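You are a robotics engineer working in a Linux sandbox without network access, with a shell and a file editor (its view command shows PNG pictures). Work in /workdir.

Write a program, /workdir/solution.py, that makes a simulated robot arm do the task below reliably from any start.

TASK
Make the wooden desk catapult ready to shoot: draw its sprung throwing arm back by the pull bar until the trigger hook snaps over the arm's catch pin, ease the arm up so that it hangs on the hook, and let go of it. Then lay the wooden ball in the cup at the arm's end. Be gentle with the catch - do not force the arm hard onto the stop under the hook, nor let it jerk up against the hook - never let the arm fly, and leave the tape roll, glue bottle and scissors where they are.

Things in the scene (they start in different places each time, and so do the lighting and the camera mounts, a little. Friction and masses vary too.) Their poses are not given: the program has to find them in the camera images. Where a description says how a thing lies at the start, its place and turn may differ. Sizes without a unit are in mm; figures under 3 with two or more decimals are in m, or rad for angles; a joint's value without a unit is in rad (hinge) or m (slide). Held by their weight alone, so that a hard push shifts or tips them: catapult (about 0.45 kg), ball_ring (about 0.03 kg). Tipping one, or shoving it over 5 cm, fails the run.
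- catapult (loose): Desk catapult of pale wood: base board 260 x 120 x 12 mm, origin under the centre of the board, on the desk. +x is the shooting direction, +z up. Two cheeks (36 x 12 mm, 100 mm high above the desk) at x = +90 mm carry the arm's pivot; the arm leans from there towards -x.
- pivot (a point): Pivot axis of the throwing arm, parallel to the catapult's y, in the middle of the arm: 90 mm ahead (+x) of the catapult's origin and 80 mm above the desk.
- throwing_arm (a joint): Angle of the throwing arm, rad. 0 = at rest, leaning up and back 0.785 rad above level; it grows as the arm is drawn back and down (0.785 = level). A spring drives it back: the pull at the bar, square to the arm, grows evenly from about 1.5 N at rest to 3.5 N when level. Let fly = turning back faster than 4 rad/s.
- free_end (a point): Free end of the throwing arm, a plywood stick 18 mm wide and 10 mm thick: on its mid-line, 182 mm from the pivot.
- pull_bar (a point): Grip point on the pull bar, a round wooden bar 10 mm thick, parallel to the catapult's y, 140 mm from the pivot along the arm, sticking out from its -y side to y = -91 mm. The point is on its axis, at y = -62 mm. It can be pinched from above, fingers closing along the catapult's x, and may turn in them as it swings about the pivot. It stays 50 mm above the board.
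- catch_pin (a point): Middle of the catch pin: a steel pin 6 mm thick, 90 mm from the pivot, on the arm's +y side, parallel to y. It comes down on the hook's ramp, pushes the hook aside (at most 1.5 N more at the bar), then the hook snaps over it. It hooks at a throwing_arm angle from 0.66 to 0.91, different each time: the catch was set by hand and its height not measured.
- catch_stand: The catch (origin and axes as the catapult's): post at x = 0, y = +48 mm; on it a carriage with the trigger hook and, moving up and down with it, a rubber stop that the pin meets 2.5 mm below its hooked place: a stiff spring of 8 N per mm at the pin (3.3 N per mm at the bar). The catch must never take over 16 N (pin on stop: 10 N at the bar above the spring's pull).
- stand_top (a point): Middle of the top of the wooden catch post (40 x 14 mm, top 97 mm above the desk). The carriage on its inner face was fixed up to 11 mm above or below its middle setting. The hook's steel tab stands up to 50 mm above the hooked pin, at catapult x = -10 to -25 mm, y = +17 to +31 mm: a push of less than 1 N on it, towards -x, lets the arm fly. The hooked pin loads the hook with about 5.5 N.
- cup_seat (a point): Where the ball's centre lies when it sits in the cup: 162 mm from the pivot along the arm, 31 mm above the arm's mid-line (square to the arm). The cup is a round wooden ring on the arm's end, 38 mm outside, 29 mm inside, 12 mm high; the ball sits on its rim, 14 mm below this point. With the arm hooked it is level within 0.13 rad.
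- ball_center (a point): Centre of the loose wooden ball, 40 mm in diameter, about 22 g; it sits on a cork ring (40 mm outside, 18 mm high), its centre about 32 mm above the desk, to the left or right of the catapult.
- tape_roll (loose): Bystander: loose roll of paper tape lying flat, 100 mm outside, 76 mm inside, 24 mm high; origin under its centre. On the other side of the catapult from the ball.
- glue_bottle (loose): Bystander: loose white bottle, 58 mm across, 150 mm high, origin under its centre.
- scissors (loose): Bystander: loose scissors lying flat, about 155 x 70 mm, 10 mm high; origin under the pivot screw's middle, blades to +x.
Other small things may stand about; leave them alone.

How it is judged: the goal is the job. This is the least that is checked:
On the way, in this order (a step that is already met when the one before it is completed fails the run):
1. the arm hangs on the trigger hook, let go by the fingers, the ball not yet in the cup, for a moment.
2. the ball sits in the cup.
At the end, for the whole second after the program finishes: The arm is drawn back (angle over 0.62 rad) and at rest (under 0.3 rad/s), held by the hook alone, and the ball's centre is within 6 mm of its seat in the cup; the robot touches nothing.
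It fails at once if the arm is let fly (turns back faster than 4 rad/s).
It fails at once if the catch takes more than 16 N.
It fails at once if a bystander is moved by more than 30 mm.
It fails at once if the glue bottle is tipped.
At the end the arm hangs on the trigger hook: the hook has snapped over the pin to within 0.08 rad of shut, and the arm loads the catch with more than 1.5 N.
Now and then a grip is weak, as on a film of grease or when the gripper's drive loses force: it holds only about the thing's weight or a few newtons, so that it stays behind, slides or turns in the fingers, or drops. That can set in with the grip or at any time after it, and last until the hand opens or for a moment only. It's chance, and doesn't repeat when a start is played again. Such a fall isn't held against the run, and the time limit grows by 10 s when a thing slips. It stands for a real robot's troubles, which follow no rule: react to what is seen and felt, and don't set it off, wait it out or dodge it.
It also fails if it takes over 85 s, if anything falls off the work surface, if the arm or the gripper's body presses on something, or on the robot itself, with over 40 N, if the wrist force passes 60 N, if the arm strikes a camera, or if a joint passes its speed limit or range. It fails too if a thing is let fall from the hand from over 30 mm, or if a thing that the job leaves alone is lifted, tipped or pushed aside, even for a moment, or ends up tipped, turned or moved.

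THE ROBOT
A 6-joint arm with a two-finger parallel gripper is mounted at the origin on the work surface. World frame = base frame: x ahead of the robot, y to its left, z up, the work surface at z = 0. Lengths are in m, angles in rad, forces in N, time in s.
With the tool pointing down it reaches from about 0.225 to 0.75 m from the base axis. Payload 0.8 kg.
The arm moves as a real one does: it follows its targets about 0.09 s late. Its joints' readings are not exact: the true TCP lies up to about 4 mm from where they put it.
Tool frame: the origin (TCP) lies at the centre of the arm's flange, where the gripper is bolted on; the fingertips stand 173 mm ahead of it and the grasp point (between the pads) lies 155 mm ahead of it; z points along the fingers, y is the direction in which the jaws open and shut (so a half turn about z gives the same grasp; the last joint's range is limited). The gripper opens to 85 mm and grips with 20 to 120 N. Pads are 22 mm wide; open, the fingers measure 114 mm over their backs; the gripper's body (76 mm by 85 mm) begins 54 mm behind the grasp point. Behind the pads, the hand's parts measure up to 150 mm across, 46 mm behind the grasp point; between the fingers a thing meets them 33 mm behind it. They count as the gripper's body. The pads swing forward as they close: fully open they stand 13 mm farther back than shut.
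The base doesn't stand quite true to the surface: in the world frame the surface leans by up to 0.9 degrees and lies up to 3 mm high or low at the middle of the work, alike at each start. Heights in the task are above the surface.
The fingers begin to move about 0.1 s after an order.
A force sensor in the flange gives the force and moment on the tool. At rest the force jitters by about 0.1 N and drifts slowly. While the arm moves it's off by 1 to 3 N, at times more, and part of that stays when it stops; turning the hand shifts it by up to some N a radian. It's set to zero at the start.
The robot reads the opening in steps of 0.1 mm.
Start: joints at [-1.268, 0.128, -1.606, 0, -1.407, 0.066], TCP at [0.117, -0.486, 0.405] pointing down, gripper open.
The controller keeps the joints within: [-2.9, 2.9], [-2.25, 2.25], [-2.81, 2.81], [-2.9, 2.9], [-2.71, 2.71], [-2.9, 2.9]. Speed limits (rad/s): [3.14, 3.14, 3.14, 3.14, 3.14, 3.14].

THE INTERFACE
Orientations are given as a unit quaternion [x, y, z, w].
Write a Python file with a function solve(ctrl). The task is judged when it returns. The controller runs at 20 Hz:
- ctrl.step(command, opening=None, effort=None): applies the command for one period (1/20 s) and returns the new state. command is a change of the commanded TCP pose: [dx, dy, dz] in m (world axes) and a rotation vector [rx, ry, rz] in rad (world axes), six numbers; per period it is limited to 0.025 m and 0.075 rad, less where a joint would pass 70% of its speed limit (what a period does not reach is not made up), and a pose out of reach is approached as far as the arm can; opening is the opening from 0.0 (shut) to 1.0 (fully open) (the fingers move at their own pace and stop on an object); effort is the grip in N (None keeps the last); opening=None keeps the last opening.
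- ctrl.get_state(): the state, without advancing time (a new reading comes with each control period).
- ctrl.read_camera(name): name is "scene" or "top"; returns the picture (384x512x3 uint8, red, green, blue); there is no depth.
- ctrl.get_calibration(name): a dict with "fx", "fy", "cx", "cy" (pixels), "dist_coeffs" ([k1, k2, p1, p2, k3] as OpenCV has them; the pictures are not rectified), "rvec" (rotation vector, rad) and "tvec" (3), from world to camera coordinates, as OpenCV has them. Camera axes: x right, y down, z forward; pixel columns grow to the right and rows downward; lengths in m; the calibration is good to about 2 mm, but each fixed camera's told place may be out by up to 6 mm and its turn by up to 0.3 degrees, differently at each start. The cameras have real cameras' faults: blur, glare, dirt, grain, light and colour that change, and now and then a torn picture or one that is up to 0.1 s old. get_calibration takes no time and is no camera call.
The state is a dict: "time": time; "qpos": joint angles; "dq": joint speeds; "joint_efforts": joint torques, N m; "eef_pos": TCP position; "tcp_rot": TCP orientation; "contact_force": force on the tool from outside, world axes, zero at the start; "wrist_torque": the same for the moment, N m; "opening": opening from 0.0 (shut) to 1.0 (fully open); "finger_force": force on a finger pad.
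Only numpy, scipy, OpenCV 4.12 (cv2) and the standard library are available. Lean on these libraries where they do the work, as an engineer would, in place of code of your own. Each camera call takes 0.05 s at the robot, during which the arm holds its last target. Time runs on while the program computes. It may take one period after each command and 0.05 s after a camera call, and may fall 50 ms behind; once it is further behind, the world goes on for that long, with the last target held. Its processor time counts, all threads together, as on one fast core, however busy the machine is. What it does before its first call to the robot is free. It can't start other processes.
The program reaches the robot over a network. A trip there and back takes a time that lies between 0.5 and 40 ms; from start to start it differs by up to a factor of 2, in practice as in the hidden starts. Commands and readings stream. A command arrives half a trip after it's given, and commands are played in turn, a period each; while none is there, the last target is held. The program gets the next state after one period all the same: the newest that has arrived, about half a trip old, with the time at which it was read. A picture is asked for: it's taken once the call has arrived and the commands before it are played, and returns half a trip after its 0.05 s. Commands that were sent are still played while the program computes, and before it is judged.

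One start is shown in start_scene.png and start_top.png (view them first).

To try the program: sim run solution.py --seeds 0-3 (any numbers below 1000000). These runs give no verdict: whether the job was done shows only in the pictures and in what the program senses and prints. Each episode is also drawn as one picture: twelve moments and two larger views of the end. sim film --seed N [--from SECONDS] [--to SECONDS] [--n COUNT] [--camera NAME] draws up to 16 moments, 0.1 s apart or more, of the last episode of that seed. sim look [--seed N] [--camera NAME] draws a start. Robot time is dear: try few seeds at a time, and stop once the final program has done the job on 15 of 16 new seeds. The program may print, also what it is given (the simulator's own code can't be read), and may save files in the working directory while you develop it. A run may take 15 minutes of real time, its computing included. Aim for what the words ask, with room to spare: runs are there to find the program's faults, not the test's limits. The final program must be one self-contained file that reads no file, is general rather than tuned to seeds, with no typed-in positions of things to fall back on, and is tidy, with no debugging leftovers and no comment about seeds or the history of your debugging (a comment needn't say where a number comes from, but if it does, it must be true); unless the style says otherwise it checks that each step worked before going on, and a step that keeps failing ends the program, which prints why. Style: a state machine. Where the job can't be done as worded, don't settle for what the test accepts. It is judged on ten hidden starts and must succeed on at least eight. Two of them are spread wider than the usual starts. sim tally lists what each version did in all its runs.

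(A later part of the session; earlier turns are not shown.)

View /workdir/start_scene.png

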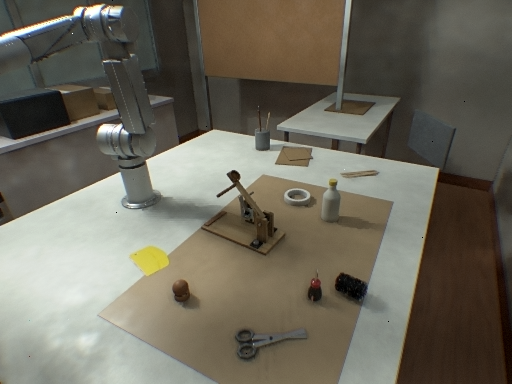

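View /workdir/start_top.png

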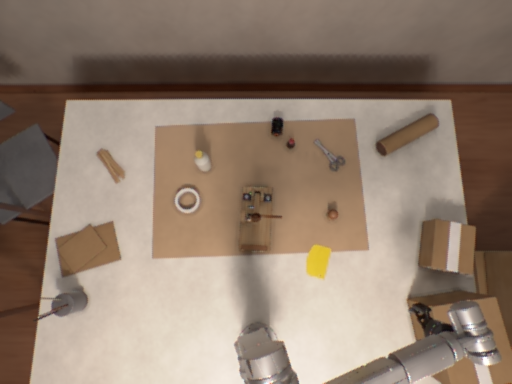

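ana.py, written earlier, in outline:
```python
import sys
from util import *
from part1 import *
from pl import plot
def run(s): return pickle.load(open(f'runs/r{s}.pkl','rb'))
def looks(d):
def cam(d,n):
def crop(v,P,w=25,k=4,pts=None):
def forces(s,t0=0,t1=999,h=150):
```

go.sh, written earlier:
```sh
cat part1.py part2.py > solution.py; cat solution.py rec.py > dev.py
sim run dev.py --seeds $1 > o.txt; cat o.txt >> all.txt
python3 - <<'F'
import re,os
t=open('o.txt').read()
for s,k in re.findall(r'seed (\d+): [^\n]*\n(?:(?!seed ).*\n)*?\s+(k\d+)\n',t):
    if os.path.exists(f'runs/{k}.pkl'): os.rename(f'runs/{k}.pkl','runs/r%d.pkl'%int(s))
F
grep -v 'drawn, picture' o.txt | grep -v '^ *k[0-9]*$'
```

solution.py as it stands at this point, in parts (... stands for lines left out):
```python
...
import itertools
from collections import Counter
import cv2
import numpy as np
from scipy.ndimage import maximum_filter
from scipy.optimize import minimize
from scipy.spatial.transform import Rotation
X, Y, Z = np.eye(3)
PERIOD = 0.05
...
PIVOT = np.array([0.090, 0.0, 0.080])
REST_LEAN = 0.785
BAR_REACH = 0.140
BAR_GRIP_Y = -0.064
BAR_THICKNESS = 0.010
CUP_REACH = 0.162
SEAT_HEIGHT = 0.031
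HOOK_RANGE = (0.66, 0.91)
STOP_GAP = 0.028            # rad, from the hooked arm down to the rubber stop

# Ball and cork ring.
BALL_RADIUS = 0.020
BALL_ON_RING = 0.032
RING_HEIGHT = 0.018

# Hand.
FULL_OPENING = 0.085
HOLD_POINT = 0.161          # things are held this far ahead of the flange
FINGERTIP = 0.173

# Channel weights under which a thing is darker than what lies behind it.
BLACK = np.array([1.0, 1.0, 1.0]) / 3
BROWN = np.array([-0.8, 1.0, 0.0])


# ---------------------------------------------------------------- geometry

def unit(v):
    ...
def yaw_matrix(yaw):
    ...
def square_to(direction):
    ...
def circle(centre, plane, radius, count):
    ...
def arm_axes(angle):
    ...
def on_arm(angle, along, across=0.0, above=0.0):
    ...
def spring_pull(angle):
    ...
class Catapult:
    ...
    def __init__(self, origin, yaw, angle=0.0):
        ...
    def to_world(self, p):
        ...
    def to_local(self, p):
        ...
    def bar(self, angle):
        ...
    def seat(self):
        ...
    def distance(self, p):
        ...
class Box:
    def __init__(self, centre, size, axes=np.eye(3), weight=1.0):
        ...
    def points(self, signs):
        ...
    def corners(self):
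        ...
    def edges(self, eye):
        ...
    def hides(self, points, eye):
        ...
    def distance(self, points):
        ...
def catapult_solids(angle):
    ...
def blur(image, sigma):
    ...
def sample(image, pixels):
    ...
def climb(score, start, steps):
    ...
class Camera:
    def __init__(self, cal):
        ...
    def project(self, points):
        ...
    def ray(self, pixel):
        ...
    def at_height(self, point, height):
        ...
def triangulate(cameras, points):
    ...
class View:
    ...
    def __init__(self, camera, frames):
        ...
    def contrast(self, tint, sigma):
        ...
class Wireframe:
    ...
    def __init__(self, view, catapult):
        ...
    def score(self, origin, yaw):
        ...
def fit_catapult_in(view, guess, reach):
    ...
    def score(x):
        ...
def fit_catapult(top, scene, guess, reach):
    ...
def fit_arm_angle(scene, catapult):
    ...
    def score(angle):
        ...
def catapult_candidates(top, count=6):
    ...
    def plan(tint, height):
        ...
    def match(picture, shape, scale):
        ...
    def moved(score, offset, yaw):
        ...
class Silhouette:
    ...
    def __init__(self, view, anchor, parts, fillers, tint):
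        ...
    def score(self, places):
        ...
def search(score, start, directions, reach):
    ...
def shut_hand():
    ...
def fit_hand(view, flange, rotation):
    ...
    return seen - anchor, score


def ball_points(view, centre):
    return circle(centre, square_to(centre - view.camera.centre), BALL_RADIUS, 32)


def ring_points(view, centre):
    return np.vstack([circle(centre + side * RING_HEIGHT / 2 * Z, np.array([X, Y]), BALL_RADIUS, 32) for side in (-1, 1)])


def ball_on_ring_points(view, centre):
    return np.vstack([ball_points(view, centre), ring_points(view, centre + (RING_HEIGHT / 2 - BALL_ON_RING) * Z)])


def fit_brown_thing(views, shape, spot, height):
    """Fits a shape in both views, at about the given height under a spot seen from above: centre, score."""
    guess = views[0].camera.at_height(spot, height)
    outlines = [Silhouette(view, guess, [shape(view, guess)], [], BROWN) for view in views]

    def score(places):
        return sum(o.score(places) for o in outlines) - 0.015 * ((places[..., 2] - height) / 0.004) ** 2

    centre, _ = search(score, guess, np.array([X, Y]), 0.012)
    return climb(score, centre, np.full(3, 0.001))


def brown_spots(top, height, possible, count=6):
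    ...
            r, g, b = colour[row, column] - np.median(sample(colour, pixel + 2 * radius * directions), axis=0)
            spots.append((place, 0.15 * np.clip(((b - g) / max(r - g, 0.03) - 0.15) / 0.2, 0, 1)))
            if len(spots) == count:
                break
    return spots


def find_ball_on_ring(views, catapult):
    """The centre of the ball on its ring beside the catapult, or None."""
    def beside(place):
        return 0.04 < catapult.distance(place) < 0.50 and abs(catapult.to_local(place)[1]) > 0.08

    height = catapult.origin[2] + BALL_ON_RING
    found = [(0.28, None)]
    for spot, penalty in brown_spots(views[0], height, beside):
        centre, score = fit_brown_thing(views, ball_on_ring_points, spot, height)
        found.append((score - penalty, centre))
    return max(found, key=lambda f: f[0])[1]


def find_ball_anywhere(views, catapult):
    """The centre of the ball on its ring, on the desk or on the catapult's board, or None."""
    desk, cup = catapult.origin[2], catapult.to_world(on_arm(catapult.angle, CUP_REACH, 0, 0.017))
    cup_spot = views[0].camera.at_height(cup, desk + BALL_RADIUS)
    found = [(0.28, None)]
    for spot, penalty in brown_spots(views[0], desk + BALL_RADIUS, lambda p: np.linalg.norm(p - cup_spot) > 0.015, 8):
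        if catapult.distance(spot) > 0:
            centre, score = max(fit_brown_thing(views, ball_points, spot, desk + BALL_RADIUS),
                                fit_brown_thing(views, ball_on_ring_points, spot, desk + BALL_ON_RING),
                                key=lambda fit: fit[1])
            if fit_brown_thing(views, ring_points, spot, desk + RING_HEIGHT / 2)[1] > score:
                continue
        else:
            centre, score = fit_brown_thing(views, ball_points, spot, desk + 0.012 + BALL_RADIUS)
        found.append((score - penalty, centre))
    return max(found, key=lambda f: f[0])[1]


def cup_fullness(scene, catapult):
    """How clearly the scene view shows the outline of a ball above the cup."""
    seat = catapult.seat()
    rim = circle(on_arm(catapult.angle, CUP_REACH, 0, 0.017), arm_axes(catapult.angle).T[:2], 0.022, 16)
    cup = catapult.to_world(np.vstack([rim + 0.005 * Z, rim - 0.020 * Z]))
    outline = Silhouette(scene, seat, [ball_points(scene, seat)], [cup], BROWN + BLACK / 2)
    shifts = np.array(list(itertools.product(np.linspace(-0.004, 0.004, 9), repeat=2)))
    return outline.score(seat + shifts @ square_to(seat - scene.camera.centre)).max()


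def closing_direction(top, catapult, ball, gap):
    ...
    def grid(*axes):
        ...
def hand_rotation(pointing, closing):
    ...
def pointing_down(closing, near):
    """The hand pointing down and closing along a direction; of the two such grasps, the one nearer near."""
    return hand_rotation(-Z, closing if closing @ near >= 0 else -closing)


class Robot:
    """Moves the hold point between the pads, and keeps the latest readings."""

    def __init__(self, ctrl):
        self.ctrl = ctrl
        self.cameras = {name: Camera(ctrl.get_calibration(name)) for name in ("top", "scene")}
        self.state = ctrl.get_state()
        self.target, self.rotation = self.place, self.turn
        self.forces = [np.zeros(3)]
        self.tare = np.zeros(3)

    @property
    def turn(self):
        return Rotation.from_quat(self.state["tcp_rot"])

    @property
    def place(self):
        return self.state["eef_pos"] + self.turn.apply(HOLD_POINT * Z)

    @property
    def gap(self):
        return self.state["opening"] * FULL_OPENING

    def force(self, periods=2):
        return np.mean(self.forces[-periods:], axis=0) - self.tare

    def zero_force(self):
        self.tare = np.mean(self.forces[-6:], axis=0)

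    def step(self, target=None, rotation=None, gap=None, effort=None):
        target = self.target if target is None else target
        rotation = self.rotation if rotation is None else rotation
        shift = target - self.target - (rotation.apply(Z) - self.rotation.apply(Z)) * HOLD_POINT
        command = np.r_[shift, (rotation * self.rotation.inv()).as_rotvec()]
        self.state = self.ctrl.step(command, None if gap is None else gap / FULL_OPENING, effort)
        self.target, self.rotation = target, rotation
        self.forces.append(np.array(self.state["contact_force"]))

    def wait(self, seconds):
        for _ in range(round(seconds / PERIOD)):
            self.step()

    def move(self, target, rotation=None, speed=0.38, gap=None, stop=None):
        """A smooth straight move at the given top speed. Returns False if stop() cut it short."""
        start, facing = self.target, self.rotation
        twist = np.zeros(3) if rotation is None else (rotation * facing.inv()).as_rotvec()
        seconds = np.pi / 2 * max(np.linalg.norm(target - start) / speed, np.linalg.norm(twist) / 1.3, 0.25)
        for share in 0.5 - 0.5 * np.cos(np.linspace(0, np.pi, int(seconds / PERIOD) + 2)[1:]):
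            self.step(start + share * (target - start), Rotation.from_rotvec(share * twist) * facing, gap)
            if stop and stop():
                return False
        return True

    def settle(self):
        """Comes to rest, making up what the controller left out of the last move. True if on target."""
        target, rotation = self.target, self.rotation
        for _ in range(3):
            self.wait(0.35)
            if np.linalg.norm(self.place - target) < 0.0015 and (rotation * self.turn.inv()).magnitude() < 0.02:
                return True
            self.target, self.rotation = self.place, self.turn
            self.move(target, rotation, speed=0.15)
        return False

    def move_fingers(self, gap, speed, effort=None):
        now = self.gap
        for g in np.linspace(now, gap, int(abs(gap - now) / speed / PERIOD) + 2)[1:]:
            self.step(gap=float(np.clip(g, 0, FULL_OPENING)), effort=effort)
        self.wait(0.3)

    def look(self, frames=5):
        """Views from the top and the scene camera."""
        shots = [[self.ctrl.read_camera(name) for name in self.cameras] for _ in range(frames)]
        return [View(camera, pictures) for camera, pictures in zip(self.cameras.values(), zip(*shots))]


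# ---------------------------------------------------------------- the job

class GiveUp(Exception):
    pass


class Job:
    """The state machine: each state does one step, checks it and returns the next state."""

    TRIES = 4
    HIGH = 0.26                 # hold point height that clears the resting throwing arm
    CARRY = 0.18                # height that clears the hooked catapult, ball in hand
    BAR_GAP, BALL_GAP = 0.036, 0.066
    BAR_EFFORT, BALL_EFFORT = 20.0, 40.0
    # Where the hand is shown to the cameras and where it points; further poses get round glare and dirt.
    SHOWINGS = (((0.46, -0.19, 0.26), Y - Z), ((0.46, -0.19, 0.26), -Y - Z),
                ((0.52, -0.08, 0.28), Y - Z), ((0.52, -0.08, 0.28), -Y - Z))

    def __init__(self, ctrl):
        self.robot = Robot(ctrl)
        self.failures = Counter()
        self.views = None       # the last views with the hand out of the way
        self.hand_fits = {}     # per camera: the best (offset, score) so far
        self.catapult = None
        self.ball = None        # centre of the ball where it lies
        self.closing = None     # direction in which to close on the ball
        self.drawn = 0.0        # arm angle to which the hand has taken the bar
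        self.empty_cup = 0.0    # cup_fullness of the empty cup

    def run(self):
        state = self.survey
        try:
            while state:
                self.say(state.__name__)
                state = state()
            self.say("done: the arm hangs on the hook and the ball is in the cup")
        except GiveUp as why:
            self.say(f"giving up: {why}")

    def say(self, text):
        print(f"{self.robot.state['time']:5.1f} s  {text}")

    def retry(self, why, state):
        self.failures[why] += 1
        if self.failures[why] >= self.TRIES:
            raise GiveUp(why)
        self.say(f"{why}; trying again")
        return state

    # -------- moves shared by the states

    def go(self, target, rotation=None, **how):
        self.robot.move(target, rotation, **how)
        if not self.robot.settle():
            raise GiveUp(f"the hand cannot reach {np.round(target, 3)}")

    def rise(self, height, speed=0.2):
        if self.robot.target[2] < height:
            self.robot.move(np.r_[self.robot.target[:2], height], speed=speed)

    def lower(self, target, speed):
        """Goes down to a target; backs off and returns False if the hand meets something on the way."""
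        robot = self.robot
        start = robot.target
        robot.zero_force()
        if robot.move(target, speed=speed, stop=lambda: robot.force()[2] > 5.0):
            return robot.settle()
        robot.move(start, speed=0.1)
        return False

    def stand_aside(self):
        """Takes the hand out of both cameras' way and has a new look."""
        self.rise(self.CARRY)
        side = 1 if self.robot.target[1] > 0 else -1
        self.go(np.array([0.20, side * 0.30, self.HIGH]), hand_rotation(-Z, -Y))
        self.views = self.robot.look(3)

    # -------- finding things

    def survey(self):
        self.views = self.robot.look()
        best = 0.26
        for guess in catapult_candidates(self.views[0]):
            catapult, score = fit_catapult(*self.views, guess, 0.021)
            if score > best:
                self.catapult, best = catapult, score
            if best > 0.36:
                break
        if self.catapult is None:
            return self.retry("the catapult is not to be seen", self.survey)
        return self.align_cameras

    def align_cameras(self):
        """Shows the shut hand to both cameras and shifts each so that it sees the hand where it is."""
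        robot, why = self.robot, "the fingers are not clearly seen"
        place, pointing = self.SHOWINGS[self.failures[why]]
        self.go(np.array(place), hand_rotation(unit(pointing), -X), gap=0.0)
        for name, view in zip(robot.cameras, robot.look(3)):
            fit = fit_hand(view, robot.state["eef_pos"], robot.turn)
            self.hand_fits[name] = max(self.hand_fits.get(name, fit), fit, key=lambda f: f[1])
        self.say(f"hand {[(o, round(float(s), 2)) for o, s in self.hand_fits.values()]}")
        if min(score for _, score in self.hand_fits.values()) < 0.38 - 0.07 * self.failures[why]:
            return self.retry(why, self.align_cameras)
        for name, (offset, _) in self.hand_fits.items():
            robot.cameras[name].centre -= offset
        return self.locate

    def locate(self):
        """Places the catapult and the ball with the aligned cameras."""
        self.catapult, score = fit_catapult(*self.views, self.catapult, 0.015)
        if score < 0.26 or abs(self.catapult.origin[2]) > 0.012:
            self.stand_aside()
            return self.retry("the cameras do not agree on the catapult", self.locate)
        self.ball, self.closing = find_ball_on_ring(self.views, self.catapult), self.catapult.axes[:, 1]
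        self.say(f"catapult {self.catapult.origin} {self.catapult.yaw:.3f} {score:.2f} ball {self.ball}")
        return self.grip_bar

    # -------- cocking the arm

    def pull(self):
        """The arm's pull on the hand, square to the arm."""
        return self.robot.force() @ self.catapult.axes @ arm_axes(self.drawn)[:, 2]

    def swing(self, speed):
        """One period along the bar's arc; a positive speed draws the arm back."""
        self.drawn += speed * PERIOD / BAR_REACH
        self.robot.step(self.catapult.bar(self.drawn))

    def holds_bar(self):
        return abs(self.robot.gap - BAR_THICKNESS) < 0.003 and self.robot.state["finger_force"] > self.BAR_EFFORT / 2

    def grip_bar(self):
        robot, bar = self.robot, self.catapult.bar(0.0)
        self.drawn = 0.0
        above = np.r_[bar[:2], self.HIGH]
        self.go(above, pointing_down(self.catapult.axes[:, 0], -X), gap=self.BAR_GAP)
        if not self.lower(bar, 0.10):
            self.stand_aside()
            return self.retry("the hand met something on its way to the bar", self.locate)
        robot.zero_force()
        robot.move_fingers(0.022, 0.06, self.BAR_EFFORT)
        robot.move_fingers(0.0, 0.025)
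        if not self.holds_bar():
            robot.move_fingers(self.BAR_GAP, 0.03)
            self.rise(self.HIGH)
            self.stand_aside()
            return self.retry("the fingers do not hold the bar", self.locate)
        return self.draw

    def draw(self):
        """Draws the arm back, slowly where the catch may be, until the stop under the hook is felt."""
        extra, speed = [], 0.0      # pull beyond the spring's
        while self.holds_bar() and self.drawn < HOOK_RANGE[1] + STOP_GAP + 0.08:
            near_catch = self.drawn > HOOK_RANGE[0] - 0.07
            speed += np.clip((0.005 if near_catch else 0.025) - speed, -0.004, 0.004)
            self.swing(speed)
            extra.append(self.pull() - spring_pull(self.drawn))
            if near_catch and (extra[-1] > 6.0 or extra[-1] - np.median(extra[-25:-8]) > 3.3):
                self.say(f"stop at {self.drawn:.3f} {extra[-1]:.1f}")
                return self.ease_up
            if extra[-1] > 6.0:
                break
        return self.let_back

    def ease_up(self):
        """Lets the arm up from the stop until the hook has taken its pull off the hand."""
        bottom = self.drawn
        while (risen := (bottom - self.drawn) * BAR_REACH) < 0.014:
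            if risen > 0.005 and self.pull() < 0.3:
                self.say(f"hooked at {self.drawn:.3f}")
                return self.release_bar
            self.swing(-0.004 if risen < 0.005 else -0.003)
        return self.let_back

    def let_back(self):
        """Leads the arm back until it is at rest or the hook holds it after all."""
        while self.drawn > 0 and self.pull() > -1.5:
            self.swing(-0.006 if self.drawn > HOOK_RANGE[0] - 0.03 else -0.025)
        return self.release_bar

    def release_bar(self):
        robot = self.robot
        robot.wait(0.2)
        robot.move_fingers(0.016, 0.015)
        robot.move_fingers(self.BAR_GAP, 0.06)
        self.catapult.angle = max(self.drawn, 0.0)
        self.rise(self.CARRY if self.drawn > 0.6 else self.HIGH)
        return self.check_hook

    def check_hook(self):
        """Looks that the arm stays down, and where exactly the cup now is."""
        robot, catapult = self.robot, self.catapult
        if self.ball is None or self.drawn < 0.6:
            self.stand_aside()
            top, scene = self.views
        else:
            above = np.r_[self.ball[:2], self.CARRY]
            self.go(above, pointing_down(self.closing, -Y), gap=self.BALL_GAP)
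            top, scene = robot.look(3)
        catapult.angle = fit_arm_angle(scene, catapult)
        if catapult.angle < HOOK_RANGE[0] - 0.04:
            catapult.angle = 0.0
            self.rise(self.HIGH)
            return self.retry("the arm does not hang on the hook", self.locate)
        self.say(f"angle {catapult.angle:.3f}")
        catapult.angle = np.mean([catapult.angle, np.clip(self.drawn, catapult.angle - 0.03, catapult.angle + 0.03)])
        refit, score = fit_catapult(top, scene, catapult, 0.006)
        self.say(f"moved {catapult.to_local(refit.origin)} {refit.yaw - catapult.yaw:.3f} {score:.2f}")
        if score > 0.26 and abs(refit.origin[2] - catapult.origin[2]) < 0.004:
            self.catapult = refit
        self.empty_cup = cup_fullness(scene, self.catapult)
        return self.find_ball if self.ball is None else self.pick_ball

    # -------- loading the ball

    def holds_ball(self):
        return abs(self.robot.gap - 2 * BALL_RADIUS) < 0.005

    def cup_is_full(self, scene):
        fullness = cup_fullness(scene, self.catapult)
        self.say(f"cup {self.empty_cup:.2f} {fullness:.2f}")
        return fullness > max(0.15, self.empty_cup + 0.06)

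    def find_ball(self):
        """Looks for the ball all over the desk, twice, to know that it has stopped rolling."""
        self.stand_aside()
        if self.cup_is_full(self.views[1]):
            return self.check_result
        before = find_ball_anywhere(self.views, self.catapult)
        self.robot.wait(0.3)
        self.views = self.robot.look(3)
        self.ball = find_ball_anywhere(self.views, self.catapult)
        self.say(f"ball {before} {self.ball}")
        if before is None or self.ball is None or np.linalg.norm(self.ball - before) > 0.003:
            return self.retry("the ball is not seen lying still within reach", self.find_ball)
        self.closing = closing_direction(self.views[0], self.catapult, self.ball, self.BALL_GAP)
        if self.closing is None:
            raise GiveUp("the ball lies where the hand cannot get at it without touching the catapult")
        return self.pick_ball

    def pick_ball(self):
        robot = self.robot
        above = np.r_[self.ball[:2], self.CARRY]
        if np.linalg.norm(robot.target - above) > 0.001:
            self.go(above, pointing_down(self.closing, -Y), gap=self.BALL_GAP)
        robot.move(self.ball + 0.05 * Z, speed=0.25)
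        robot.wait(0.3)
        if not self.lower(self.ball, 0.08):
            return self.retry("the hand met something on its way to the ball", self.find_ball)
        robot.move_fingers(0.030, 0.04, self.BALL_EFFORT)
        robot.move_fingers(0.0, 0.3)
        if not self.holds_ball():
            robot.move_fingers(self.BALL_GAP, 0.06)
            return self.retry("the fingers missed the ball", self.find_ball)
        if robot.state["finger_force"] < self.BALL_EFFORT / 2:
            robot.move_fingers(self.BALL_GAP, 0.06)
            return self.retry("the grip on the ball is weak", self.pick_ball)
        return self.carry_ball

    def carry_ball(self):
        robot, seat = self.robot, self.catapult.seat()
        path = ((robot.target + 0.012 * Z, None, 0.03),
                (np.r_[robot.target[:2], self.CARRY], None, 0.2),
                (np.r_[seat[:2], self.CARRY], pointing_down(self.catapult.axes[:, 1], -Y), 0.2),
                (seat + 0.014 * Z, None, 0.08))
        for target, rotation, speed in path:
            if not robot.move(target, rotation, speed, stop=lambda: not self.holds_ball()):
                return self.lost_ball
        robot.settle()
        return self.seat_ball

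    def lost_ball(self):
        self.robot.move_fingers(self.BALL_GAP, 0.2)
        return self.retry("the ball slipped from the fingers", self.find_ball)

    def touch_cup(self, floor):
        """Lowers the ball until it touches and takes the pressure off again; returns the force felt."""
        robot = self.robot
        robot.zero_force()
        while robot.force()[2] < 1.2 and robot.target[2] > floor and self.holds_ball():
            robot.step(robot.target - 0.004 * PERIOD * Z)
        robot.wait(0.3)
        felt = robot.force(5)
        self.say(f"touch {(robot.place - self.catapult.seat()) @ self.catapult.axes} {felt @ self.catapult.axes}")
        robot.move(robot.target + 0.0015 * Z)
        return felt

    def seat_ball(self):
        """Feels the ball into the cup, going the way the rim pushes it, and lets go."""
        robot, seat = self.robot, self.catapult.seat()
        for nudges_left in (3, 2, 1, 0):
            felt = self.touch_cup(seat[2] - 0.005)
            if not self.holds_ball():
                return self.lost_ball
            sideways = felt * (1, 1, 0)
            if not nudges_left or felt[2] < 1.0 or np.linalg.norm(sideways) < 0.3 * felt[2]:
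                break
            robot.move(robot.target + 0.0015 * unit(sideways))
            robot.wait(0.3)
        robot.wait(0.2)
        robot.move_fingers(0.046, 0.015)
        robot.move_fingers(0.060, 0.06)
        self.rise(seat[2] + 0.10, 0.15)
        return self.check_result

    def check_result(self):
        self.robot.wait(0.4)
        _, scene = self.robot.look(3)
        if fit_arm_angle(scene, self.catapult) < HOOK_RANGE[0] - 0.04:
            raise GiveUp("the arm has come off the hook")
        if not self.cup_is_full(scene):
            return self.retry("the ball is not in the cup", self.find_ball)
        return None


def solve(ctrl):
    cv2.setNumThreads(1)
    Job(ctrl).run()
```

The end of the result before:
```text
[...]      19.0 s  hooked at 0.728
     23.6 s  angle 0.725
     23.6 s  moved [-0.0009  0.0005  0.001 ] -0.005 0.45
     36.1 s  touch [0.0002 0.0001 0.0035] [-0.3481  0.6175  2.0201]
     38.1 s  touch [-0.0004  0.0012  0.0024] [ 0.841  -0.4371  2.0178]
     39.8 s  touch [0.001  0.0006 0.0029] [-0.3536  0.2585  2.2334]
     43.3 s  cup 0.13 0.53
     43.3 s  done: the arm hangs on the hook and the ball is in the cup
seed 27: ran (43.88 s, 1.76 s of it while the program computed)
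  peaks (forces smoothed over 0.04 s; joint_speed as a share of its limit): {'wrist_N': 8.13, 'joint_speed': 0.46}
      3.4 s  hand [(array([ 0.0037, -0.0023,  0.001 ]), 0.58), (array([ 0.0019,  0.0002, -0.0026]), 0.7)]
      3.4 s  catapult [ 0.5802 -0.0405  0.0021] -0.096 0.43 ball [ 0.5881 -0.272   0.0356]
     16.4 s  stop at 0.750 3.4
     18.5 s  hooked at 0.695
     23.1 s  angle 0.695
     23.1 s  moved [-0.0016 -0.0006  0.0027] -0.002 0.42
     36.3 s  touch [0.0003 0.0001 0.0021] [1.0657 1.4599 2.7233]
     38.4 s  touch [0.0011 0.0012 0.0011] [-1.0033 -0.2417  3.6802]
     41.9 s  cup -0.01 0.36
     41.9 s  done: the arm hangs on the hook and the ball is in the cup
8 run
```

```bash
cd /workdir; python3 - <<'E'
from ana import *
save('a.png',sheet(range(20,28)));cv2.imwrite('b.png',np.vstack([forces(s,6,h=170) for s in (21,22,24,25,27)]))
E
```

View /workdir/a.png

View /workdir/b.png

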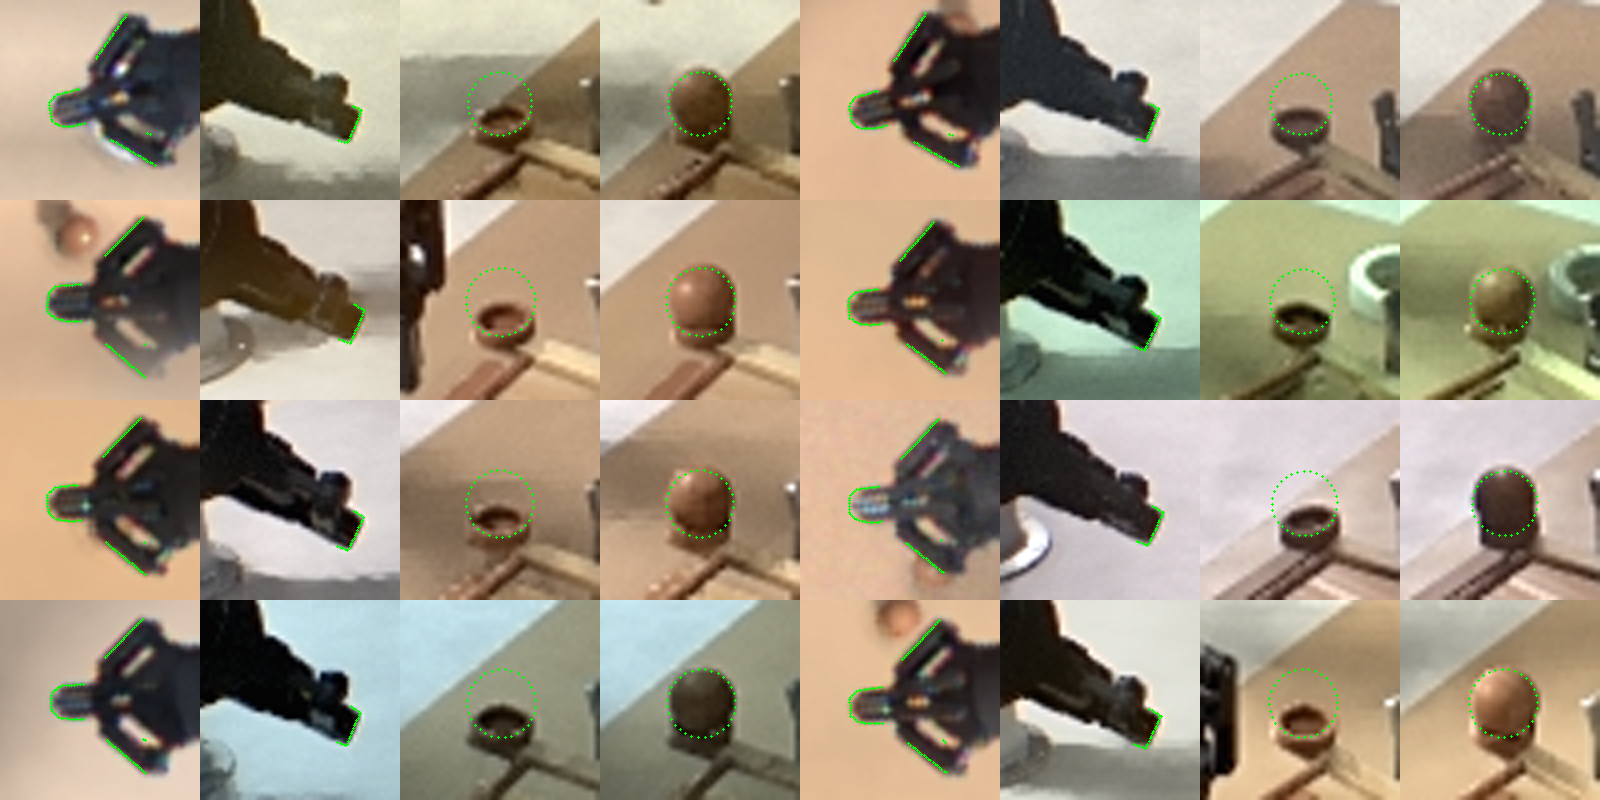

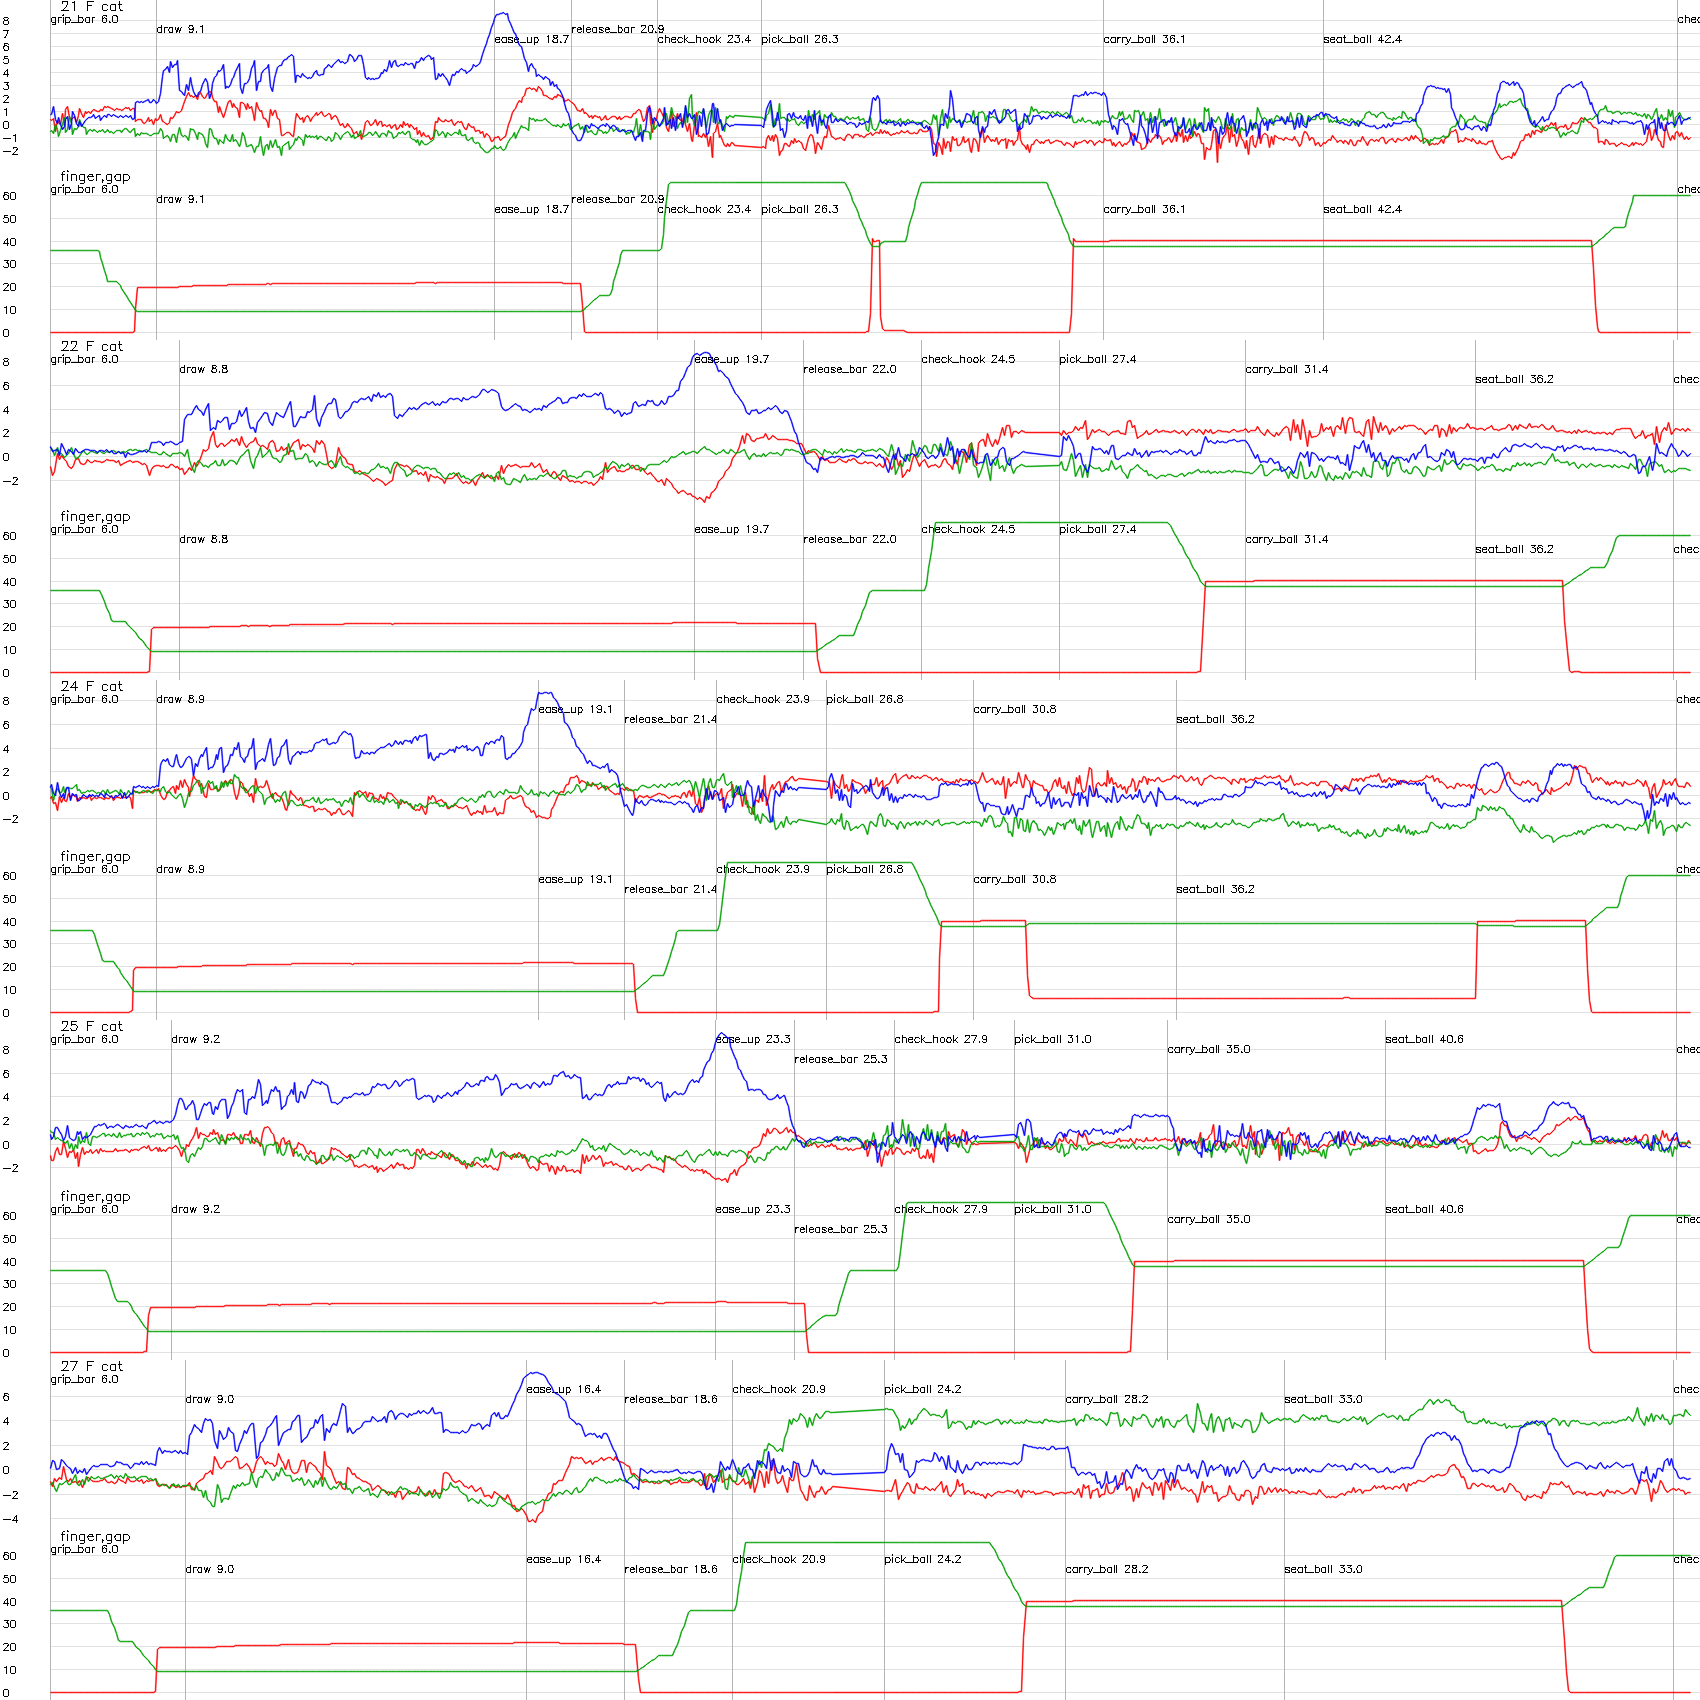

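```bash
cd /workdir; python3 - <<'E'
from ana import *
np.set_printoptions(precision=3,suppress=True)
for s in [0,1,2,3]+list(range(20,28)):
    d=run(s);c=Catapult(*d['cat']);L=looks(d)
    V=lambda l:[View(cam(d,n),l[n]) for n in('top','scene')]
    o=[]
    for l in(L[0],L[-1]):
        v=V(l);sp=v[0].camera.at_height(d['ball'],.02);z=d['ball'][2]-.032
        o.append(np.array([fit_brown_thing(v,sh,sp,z+h)[1] for sh,h in((ball_on_ring_points,.032),(ball_points,.02),(ring_points,.009))]))
    v=V(L[2]);o.append(np.array([fit_brown_thing(v,ball_points,sp,c.origin[2]+.032)[1] for sp,p in brown_spots(v[0],.02,lambda p:c.distance(p)==0,4)]))
    print(s,*o,closing_direction(V(L[0])[0],c,d['ball'],.066)@c.axes)
E
```

```text
0 [0.402 0.324 0.357] [0.242 0.268 0.335] [0.257 0.191 0.21  0.221] [0. 1. 0.]
1 [0.448 0.354 0.368] [0.285 0.376 0.422] [0.284 0.134 0.159 0.297] [-0.707  0.707  0.   ]
2 [0.493 0.442 0.469] [0.291 0.332 0.378] [0.296 0.229 0.256 0.286] [0. 1. 0.]
3 [0.554 0.477 0.489] [0.403 0.523 0.506] [0.288 0.278 0.253 0.28 ] [0. 1. 0.]
20 [0.559 0.499 0.544] [0.372 0.407 0.491] [0.312 0.249 0.215 0.267] [0. 1. 0.]
21 [0.527 0.405 0.456] [0.227 0.277 0.288] [0.233 0.177 0.129 0.193] [0. 1. 0.]
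22 [0.506 0.456 0.469] [0.326 0.34  0.412] [0.172 0.263 0.251 0.172] [-0.259  0.966  0.   ]
23 [0.52  0.454 0.482] [0.308 0.379 0.4  ] [0.2   0.304 0.287 0.296] [0. 1. 0.]
24 [0.569 0.504 0.538] [0.313 0.414 0.429] [0.201 0.307 0.221 0.193] [0. 1. 0.]
25 [0.555 0.469 0.511] [0.344 0.455 0.441] [0.342 0.252 0.212 0.173] [0.259 0.966 0.   ]
26 [0.534 0.463 0.492] [0.312 0.417 0.425] [0.185 0.29  0.141 0.225] [0. 1. 0.]
27 [0.537 0.471 0.485] [0.339 0.446 0.425] [0.342 0.315 0.275 0.196] [0. 1. 0.]
```

```bash
cd /workdir; python3 - <<'E'
s=open('part1.py').read()
a=s.index('def find_ball_anywhere');b=s.index('def cup_fullness')
s=s[:a]+'''def find_ball_anywhere(views, catapult, ring):
    """The centre of the ball on its ring, on the desk or on the catapult's board, or None.

    The empty ring looks much like the ball on the desk, so its last known place is treated apart.
    """
    desk, cup = catapult.origin[2], catapult.to_world(on_arm(catapult.angle, CUP_REACH, 0, 0.017))
    cup_spot = views[0].camera.at_height(cup, desk + BALL_RADIUS)
    found = [(0.30, None)]
    for spot, penalty in brown_spots(views[0], desk + BALL_RADIUS, lambda p: np.linalg.norm(p - cup_spot) > 0.015, 8):
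        if catapult.distance(spot) == 0:
            centre, score = fit_brown_thing(views, ball_points, spot, desk + 0.012 + BALL_RADIUS)
            found.append((score - penalty - 0.07, centre))      # the catapult has brown corners of its own
            continue
        centre, score = fit_brown_thing(views, ball_points, spot, desk + BALL_RADIUS)
        if ring is None or np.linalg.norm(centre[:2] - ring[:2]) < 0.025:
            on_desk = score
            centre, score = fit_brown_thing(views, ball_on_ring_points, spot, desk + BALL_ON_RING)
            if score < on_desk:
                continue
        found.append((score - penalty, centre))
    return max(found, key=lambda f: f[0])[1]


'''+s[b:]
a=s.index('def ring_points');b=s.index('def fit_brown_thing')
s=s[:a]+'''def ball_on_ring_points(view, centre):
    ring = [circle(centre + (z - BALL_ON_RING) * Z, np.array([X, Y]), BALL_RADIUS, 32) for z in (0, RING_HEIGHT)]
    return np.vstack([ball_points(view, centre)] + ring)


'''+s[b:]
s=s.replace('''def cup_fullness(scene, catapult):
    """How clearly the scene view shows the outline of a ball above the cup."""''','''def cup_is_full(scene, catapult):
    """Whether the scene view shows the outline of a ball at the seat."""''')
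s=s.replace("square_to(seat - scene.camera.centre)).max()","square_to(seat - scene.camera.centre)).max() > 0.22")
s=s.replace("FINGERTIP = 0.173\n","FINGERTIP = 0.173\nPAD_GIVE = 6e-5             # m by which the fingers' gap reads less per N of grip\n")
open('part1.py','w').write(s)

s=open('part2.py').read()
def rep(a,b):
    global s
    assert a in s,a
    s=s.replace(a,b)
def between(a,b,t):
    global s
    i=s.index(a);j=s.index(b,i);s=s[:i]+t+s[j:]
rep("        self.empty_cup = 0.0    # cup_fullness of the empty cup\n","")
rep("        self.closing = None ","        self.ring = None        # where the ball first lay\n        self.closing = None ")
rep("        self.ball, self.closing = find_ball_on_ring(self.views, self.catapult), self.catapult.axes[:, 1]\n","        self.ball = self.ring = find_ball_on_ring(self.views, self.catapult)\n")
rep('''    def force(self, periods=2):''','''    @property
    def grip(self):
        return self.state["finger_force"]

    def holds(self, thickness, within):
        return abs(self.gap + PAD_GIVE * self.grip - thickness) < within

    def force(self, periods=2):''')
rep('''abs(self.robot.gap - BAR_THICKNESS) < 0.003 and self.robot.state["finger_force"] > self.BAR_EFFORT / 2''','''self.robot.holds(BAR_THICKNESS, 0.003) and self.robot.grip > self.BAR_EFFORT / 2''')
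rep("STOP_GAP + 0.08","STOP_GAP + 0.11")
rep('''                self.say(f"stop at {self.drawn:.3f} {extra[-1]:.1f}")
''','''                # The sensor drifts; the pull just before the stop is a second, fresher measure of its zero.
                drift = np.median(extra[-45:-15]) - PAD_DRAG
                self.robot.tare += drift / 2 * self.spring_direction()
                self.say(f"stop at {self.drawn:.3f} {extra[-1]:.1f} {drift:.1f}")
''')
between("    def pull(self)","    def swing",'''    def spring_direction(self):
        return self.catapult.axes @ arm_axes(self.drawn)[:, 2]

    def pull(self):
        """The arm's pull on the hand, square to the arm."""
        return self.robot.force() @ self.spring_direction()

''')
rep("risen > 0.005 and","risen > 0.0065 and")
between("    def check_hook","    # -------- loading",'''    def check_hook(self):
        """Looks that the arm stays down, and where exactly the cup now is."""
        catapult, angle = self.catapult, np.inf
        if self.ball is not None and self.drawn > 0.6:
            self.closing = closing_direction(self.views[0], catapult, self.ball, self.BALL_GAP)
        if self.closing is not None and self.drawn > 0.6:
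            self.hover_over_ball()
            views = self.robot.look(3)
            angle = fit_arm_angle(views[1], catapult)
        if abs(angle - self.drawn) > 0.04:
            self.stand_aside()
            views = self.views
            angle = fit_arm_angle(views[1], catapult)
        if angle < HOOK_RANGE[0] - 0.04:
            catapult.angle = 0.0
            return self.retry("the arm does not hang on the hook", self.locate)
        catapult.angle = (angle + self.drawn) / 2 if abs(angle - self.drawn) < 0.04 else angle
        refit, score = fit_catapult(*views, catapult, 0.006)
        self.say(f"angle {angle:.3f} moved {catapult.to_local(refit.origin)} {refit.yaw - catapult.yaw:.3f} {score:.2f}")
        if score > 0.26 and abs(refit.origin[2] - catapult.origin[2]) < 0.004:
            self.catapult = refit
        return self.find_ball if self.closing is None else self.pick_ball

''')
between("    def holds_ball","    def find_ball",'''    def holds_ball(self):
        return self.robot.holds(2 * BALL_RADIUS, 0.003)

    def holds_ball_firmly(self):
        return self.holds_ball() and self.robot.grip > self.BALL_EFFORT / 2

    def hover_over_ball(self):
        above = np.r_[self.ball[:2], self.CARRY]
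        if np.linalg.norm(self.robot.target - above) > 0.001:
            self.go(above, pointing_down(self.closing, -Y), gap=self.BALL_GAP)

''')
rep("self.cup_is_full(self.views[1])","cup_is_full(self.views[1], self.catapult)")
rep("self.cup_is_full(scene)","cup_is_full(scene, self.catapult)")
rep("find_ball_anywhere(self.views, self.catapult)","find_ball_anywhere(self.views, self.catapult, self.ring)")
between("    def pick_ball","    def check_result",'''    def pick_ball(self):
        robot = self.robot
        self.hover_over_ball()
        robot.move(self.ball + 0.05 * Z, speed=0.25)
        robot.wait(0.3)
        if not self.lower(self.ball, 0.08):
            return self.retry("the hand met something on its way to the ball", self.find_ball)
        return self.grip_ball

    def grip_ball(self):
        robot = self.robot
        robot.move_fingers(0.025, 0.04, self.BALL_EFFORT)
        if not self.holds_ball():
            robot.move_fingers(self.BALL_GAP, 0.06)
            return self.retry("the fingers missed the ball", self.find_ball)
        return self.lift_ball

    def lift_ball(self):
        robot = self.robot
        for height, speed in ((self.ball[2] + 0.025, 0.05), (self.CARRY, 0.2)):
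            if not robot.move(np.r_[self.ball[:2], height], speed=speed, stop=lambda: not self.holds_ball_firmly()):
                return self.put_ball_back if self.holds_ball() else self.lost_ball
        return self.carry_ball

    def put_ball_back(self):
        """The grip has gone weak: sets the ball down where it lay, for a new grip."""
        robot = self.robot
        if not robot.move(self.ball + 0.001 * Z, speed=0.15, stop=lambda: not self.holds_ball()):
            return self.lost_ball
        robot.wait(0.2)
        robot.move_fingers(0.055, 0.04)
        return self.retry("the grip on the ball went weak", self.grip_ball)

    def carry_ball(self):
        robot, seat = self.robot, self.catapult.seat()
        path = ((np.r_[seat[:2], self.CARRY], pointing_down(self.catapult.axes[:, 1], -Y), 0.2),
                (seat + 0.014 * Z, None, 0.08))
        for target, rotation, speed in path:
            if not robot.move(target, rotation, speed, stop=lambda: not self.holds_ball()):
                return self.lost_ball
        robot.settle()
        return self.seat_ball

    def lost_ball(self):
        self.robot.move_fingers(0.055, 0.2)
        return self.retry("the ball slipped from the fingers", self.find_ball)

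    def touch_cup(self):
        """Lowers the ball until it touches, then takes the pressure off; returns the force felt, if any."""
        robot, floor = self.robot, self.catapult.seat()[2] - 0.002
        while robot.target[2] > floor and self.holds_ball():
            robot.zero_force()
            while robot.force()[2] < 1.1 and robot.target[2] > floor and self.holds_ball():
                robot.step(robot.target - 0.004 * PERIOD * Z)
            robot.wait(0.3)
            felt, depth = robot.force(5), robot.target[2]
            self.say(f"touch {(robot.place - self.catapult.seat()) @ self.catapult.axes} {felt @ self.catapult.axes}")
            if felt[2] > 1.5:
                while robot.force()[2] > felt[2] / 2 and robot.target[2] < depth + 0.003:
                    robot.step(robot.target + 0.004 * PERIOD * Z)
                robot.move(robot.target + 0.0005 * Z)
                return felt
        return None

    def seat_ball(self):
        """Feels the ball into the cup, going the way the rim pushes it, and lets go."""
        robot, nudge = self.robot, np.zeros(3)
        for _ in range(3):
            felt = self.touch_cup()
            if not self.holds_ball():
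                return self.lost_ball
            if felt is None or np.hypot(*felt[:2]) < 0.3 * felt[2] or felt @ nudge < 0:
                break
            nudge = 0.0015 * unit(felt * (1, 1, 0))
            robot.move(robot.target + nudge)
            robot.wait(0.2)
        robot.move_fingers(0.046, 0.015)
        robot.move_fingers(0.060, 0.06)
        self.rise(self.catapult.seat()[2] + 0.10, 0.15)
        return self.check_result

''')
open('part2.py','w').write(s)
s=open('part1.py').read()
rep("STOP_GAP = 0.028 ","PAD_DRAG = 0.9              # N that the bar's turning in the pads adds to the pull\nSTOP_GAP = 0.028 ")
open('part1.py','w').write(s)
E
cat > inj.py <<'E'

_step=Rec.step
def step(s,cmd,o=None,e=None):
    if not hasattr(s,'n'):
        s.n=0;s.when=[8,22,34,-30][int(abs(s.c.get_calibration('top')['tvec'][1])*1e7)%4];s.done=False
    if not s.done and s.tag==('carry_ball' if s.when>0 else 'lift_ball'):
        s.n+=1
        if s.n==abs(s.when): print('INJECT',s.when,s.job.robot.place);o=.56;s.done=True
    return _step(s,cmd,o,e)
Rec.step=step
E
sed 's/cat solution.py rec.py/cat solution.py rec.py inj.py/' go.sh > goinj.sh; bash goinj.sh 30-33 | grep -v printed
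```

```text
seed 30: ran (42.11 s, 2.07 s of it while the program computed)
  peaks (forces smoothed over 0.04 s; joint_speed as a share of its limit): {'wrist_N': 7.82, 'joint_speed': 0.32}
      0.0 s  survey
      0.0 s  align_cameras
      3.6 s  hand [(array([-0.0057,  0.0004, -0.0009]), 0.51), (array([ 0.0023,  0.0008, -0.0022]), 0.68)]
      3.6 s  locate
      3.6 s  catapult [ 0.5131 -0.0227  0.0019] 0.045 0.46 ball [0.5532 0.2715 0.0312]
      3.6 s  grip_bar
      9.0 s  draw
     17.5 s  stop at 0.787 4.1 -0.7
     17.5 s  ease_up
     19.5 s  hooked at 0.735
     19.5 s  release_bar
     21.9 s  check_hook
     23.8 s  angle 0.725 moved [-0.0017  0.0018 -0.0001] -0.002 0.44
     23.8 s  pick_ball
     27.1 s  grip_ball
     28.4 s  lift_ball
    INJECT -30 [0.5534 0.2716 0.1264]
     30.0 s  put_ball_back
     30.1 s  lost_ball
     30.4 s  the ball slipped from the fingers; trying again
     30.4 s  find_ball
     33.6 s  ball [0.5642 0.2396 0.0233] None
     33.6 s  the ball is not seen lying still within reach; trying again
     33.6 s  find_ball
     35.8 s  ball [0.1834 0.4184 0.0248] None
     35.8 s  the ball is not seen lying still within reach; trying again
     35.8 s  find_ball
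     38.0 s  ball [0.564  0.2397 0.0232] None
     38.0 s  the ball is not seen lying still within reach; trying again
     38.0 s  find_ball
     40.2 s  ball [0.183  0.42   0.0245] None
     40.2 s  giving up: the ball is not seen lying still within reach
seed 31: ran (63.05 s, 1.47 s of it while the program computed)
  peaks (forces smoothed over 0.04 s; joint_speed as a share of its limit): {'wrist_N': 8.74, 'joint_speed': 0.5}
      0.0 s  survey
      0.0 s  align_cameras
      3.5 s  hand [(array([0.0053, 0.0017, 0.0004]), 0.53), (array([-0.0043, -0.0025,  0.0028]), 0.68)]
      3.5 s  locate
      3.5 s  catapult [ 0.5498 -0.0585  0.0021] -0.021 0.45 ball [ 0.4237 -0.3036  0.0352]
      3.5 s  grip_bar
      8.8 s  draw
     18.2 s  stop at 0.819 4.0 -0.4
     18.2 s  ease_up
     20.5 s  hooked at 0.761
     20.5 s  release_bar
     22.9 s  check_hook
     25.2 s  angle 0.760 moved [-0.0001  0.0008  0.0009] -0.002 0.45
     25.2 s  pick_ball
     28.2 s  grip_ball
     29.6 s  lift_ball
     31.3 s  carry_ball
    INJECT 34 [ 0.4712 -0.0865  0.1802]
     33.2 s  lost_ball
     33.5 s  the ball slipped from the fingers; trying again
     33.5 s  find_ball
     36.4 s  ball [0.5434 0.2432 0.0211] [0.5436 0.2427 0.0213]
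     36.4 s  pick_ball
     42.4 s  grip_ball
     43.7 s  lift_ball
     45.6 s  carry_ball
     49.3 s  seat_ball
     51.9 s  touch [ 0.     -0.0001  0.0053] [-1.0642  0.3013  2.4459]
     54.5 s  touch [-0.0014  0.0004  0.0044] [-1.1001  0.5371  2.7963]
     57.0 s  touch [-0.0024  0.001   0.0046] [ 0.6859 -0.4284  2.0095]
     60.4 s  check_result
     60.8 s  done: the arm hangs on the hook and the ball is in the cup
seed 32: ran (39.25 s, 1.04 s of it while the program computed)
  peaks (forces smoothed over 0.04 s; joint_speed as a share of its limit): {'wrist_N': 9.5, 'joint_speed': 0.43}
      0.0 s  survey
      0.0 s  align_cameras
      3.4 s  hand [(array([-0.0021,  0.0085, -0.0019]), 0.55), (array([-0.003 , -0.0016,  0.0025]), 0.65)]
      3.4 s  locate
      3.4 s  catapult [0.5287 0.0188 0.0009] -0.210 0.44 ball [0.4914 0.256  0.0315]
      3.4 s  grip_bar
      8.8 s  draw
     18.2 s  stop at 0.819 4.2 0.1
     18.2 s  ease_up
     20.6 s  hooked at 0.759
     20.6 s  release_bar
     23.0 s  check_hook
     25.2 s  angle 0.760 moved [-0.0024  0.0002  0.0017] -0.002 0.42
     25.2 s  pick_ball
     28.4 s  grip_ball
     29.7 s  lift_ball
     31.5 s  carry_ball
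    INJECT 34 [0.4586 0.0463 0.1801]
     33.4 s  lost_ball
     33.8 s  the ball slipped from the fingers; trying again
     33.8 s  find_ball
     36.1 s  check_result
     37.1 s  done: the arm hangs on the hook and the ball is in the cup
seed 33: ran (77.98 s, 2.52 s of it while the program computed)
  peaks (forces smoothed over 0.04 s; joint_speed as a share of its limit): {'wrist_N': 8.98, 'joint_speed': 0.41}
      0.0 s  survey
      0.0 s  align_cameras
      3.3 s  hand [(array([-0.0025,  0.0006, -0.0004]), 0.6), (array([-0.0012, -0.0012,  0.0003]), 0.7)]
      3.3 s  locate
      3.3 s  catapult [ 0.6057 -0.0197  0.0011] -0.292 0.43 ball [0.4535 0.3387 0.0331]
      3.3 s  grip_bar
      8.8 s  draw
     18.8 s  stop at 0.842 4.6 -0.8
     18.8 s  ease_up
     21.2 s  hooked at 0.782
     21.2 s  release_bar
     23.7 s  check_hook
     25.9 s  angle 0.760 moved [-0.0007  0.0001  0.0009] -0.004 0.43
     25.9 s  pick_ball
     29.2 s  grip_ball
     30.6 s  lift_ball
     30.6 s  put_ball_back
     31.9 s  the grip on the ball went weak; trying again
     31.9 s  grip_ball
     33.0 s  lift_ball
     34.8 s  carry_ball
    INJECT 8 [0.4549 0.3324 0.18  ]
     35.4 s  lost_ball
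     35.7 s  the ball slipped from the fingers; trying again
     35.7 s  find_ball
     38.1 s  ball None None
     38.1 s  the ball is not seen lying still within reach; trying again
     38.1 s  find_ball
     40.3 s  ball [0.4533 0.3391 0.034 ] [0.4532 0.3387 0.0341]
     40.3 s  pick_ball
     44.8 s  grip_ball
     47.1 s  the fingers missed the ball; trying again
     47.1 s  find_ball
     50.7 s  ball [0.4532 0.3389 0.034 ] [0.4531 0.3389 0.0337]
     50.7 s  pick_ball
     55.2 s  grip_ball
     57.5 s  the fingers missed the ball; trying again
     57.5 s  find_ball
     61.1 s  ball [0.4533 0.339  0.034 ] [0.4533 0.339  0.034 ]
     61.1 s  pick_ball
     65.5 s  grip_ball
     67.9 s  the fingers missed the ball; trying again
     67.9 s  find_ball
     71.5 s  ball [0.4533 0.339  0.034 ] None
     71.5 s  the ball is not seen lying still within reach; trying again
     71.5 s  find_ball
     73.7 s  ball [0.4532 0.3385 0.034 ] None
     73.7 s  the ball is not seen lying still within reach; trying again
     73.7 s  find_ball
     76.0 s  ball None [0.4533 0.339  0.034 ]
     76.0 s  giving up: the ball is not seen lying still within reach
4 run
```

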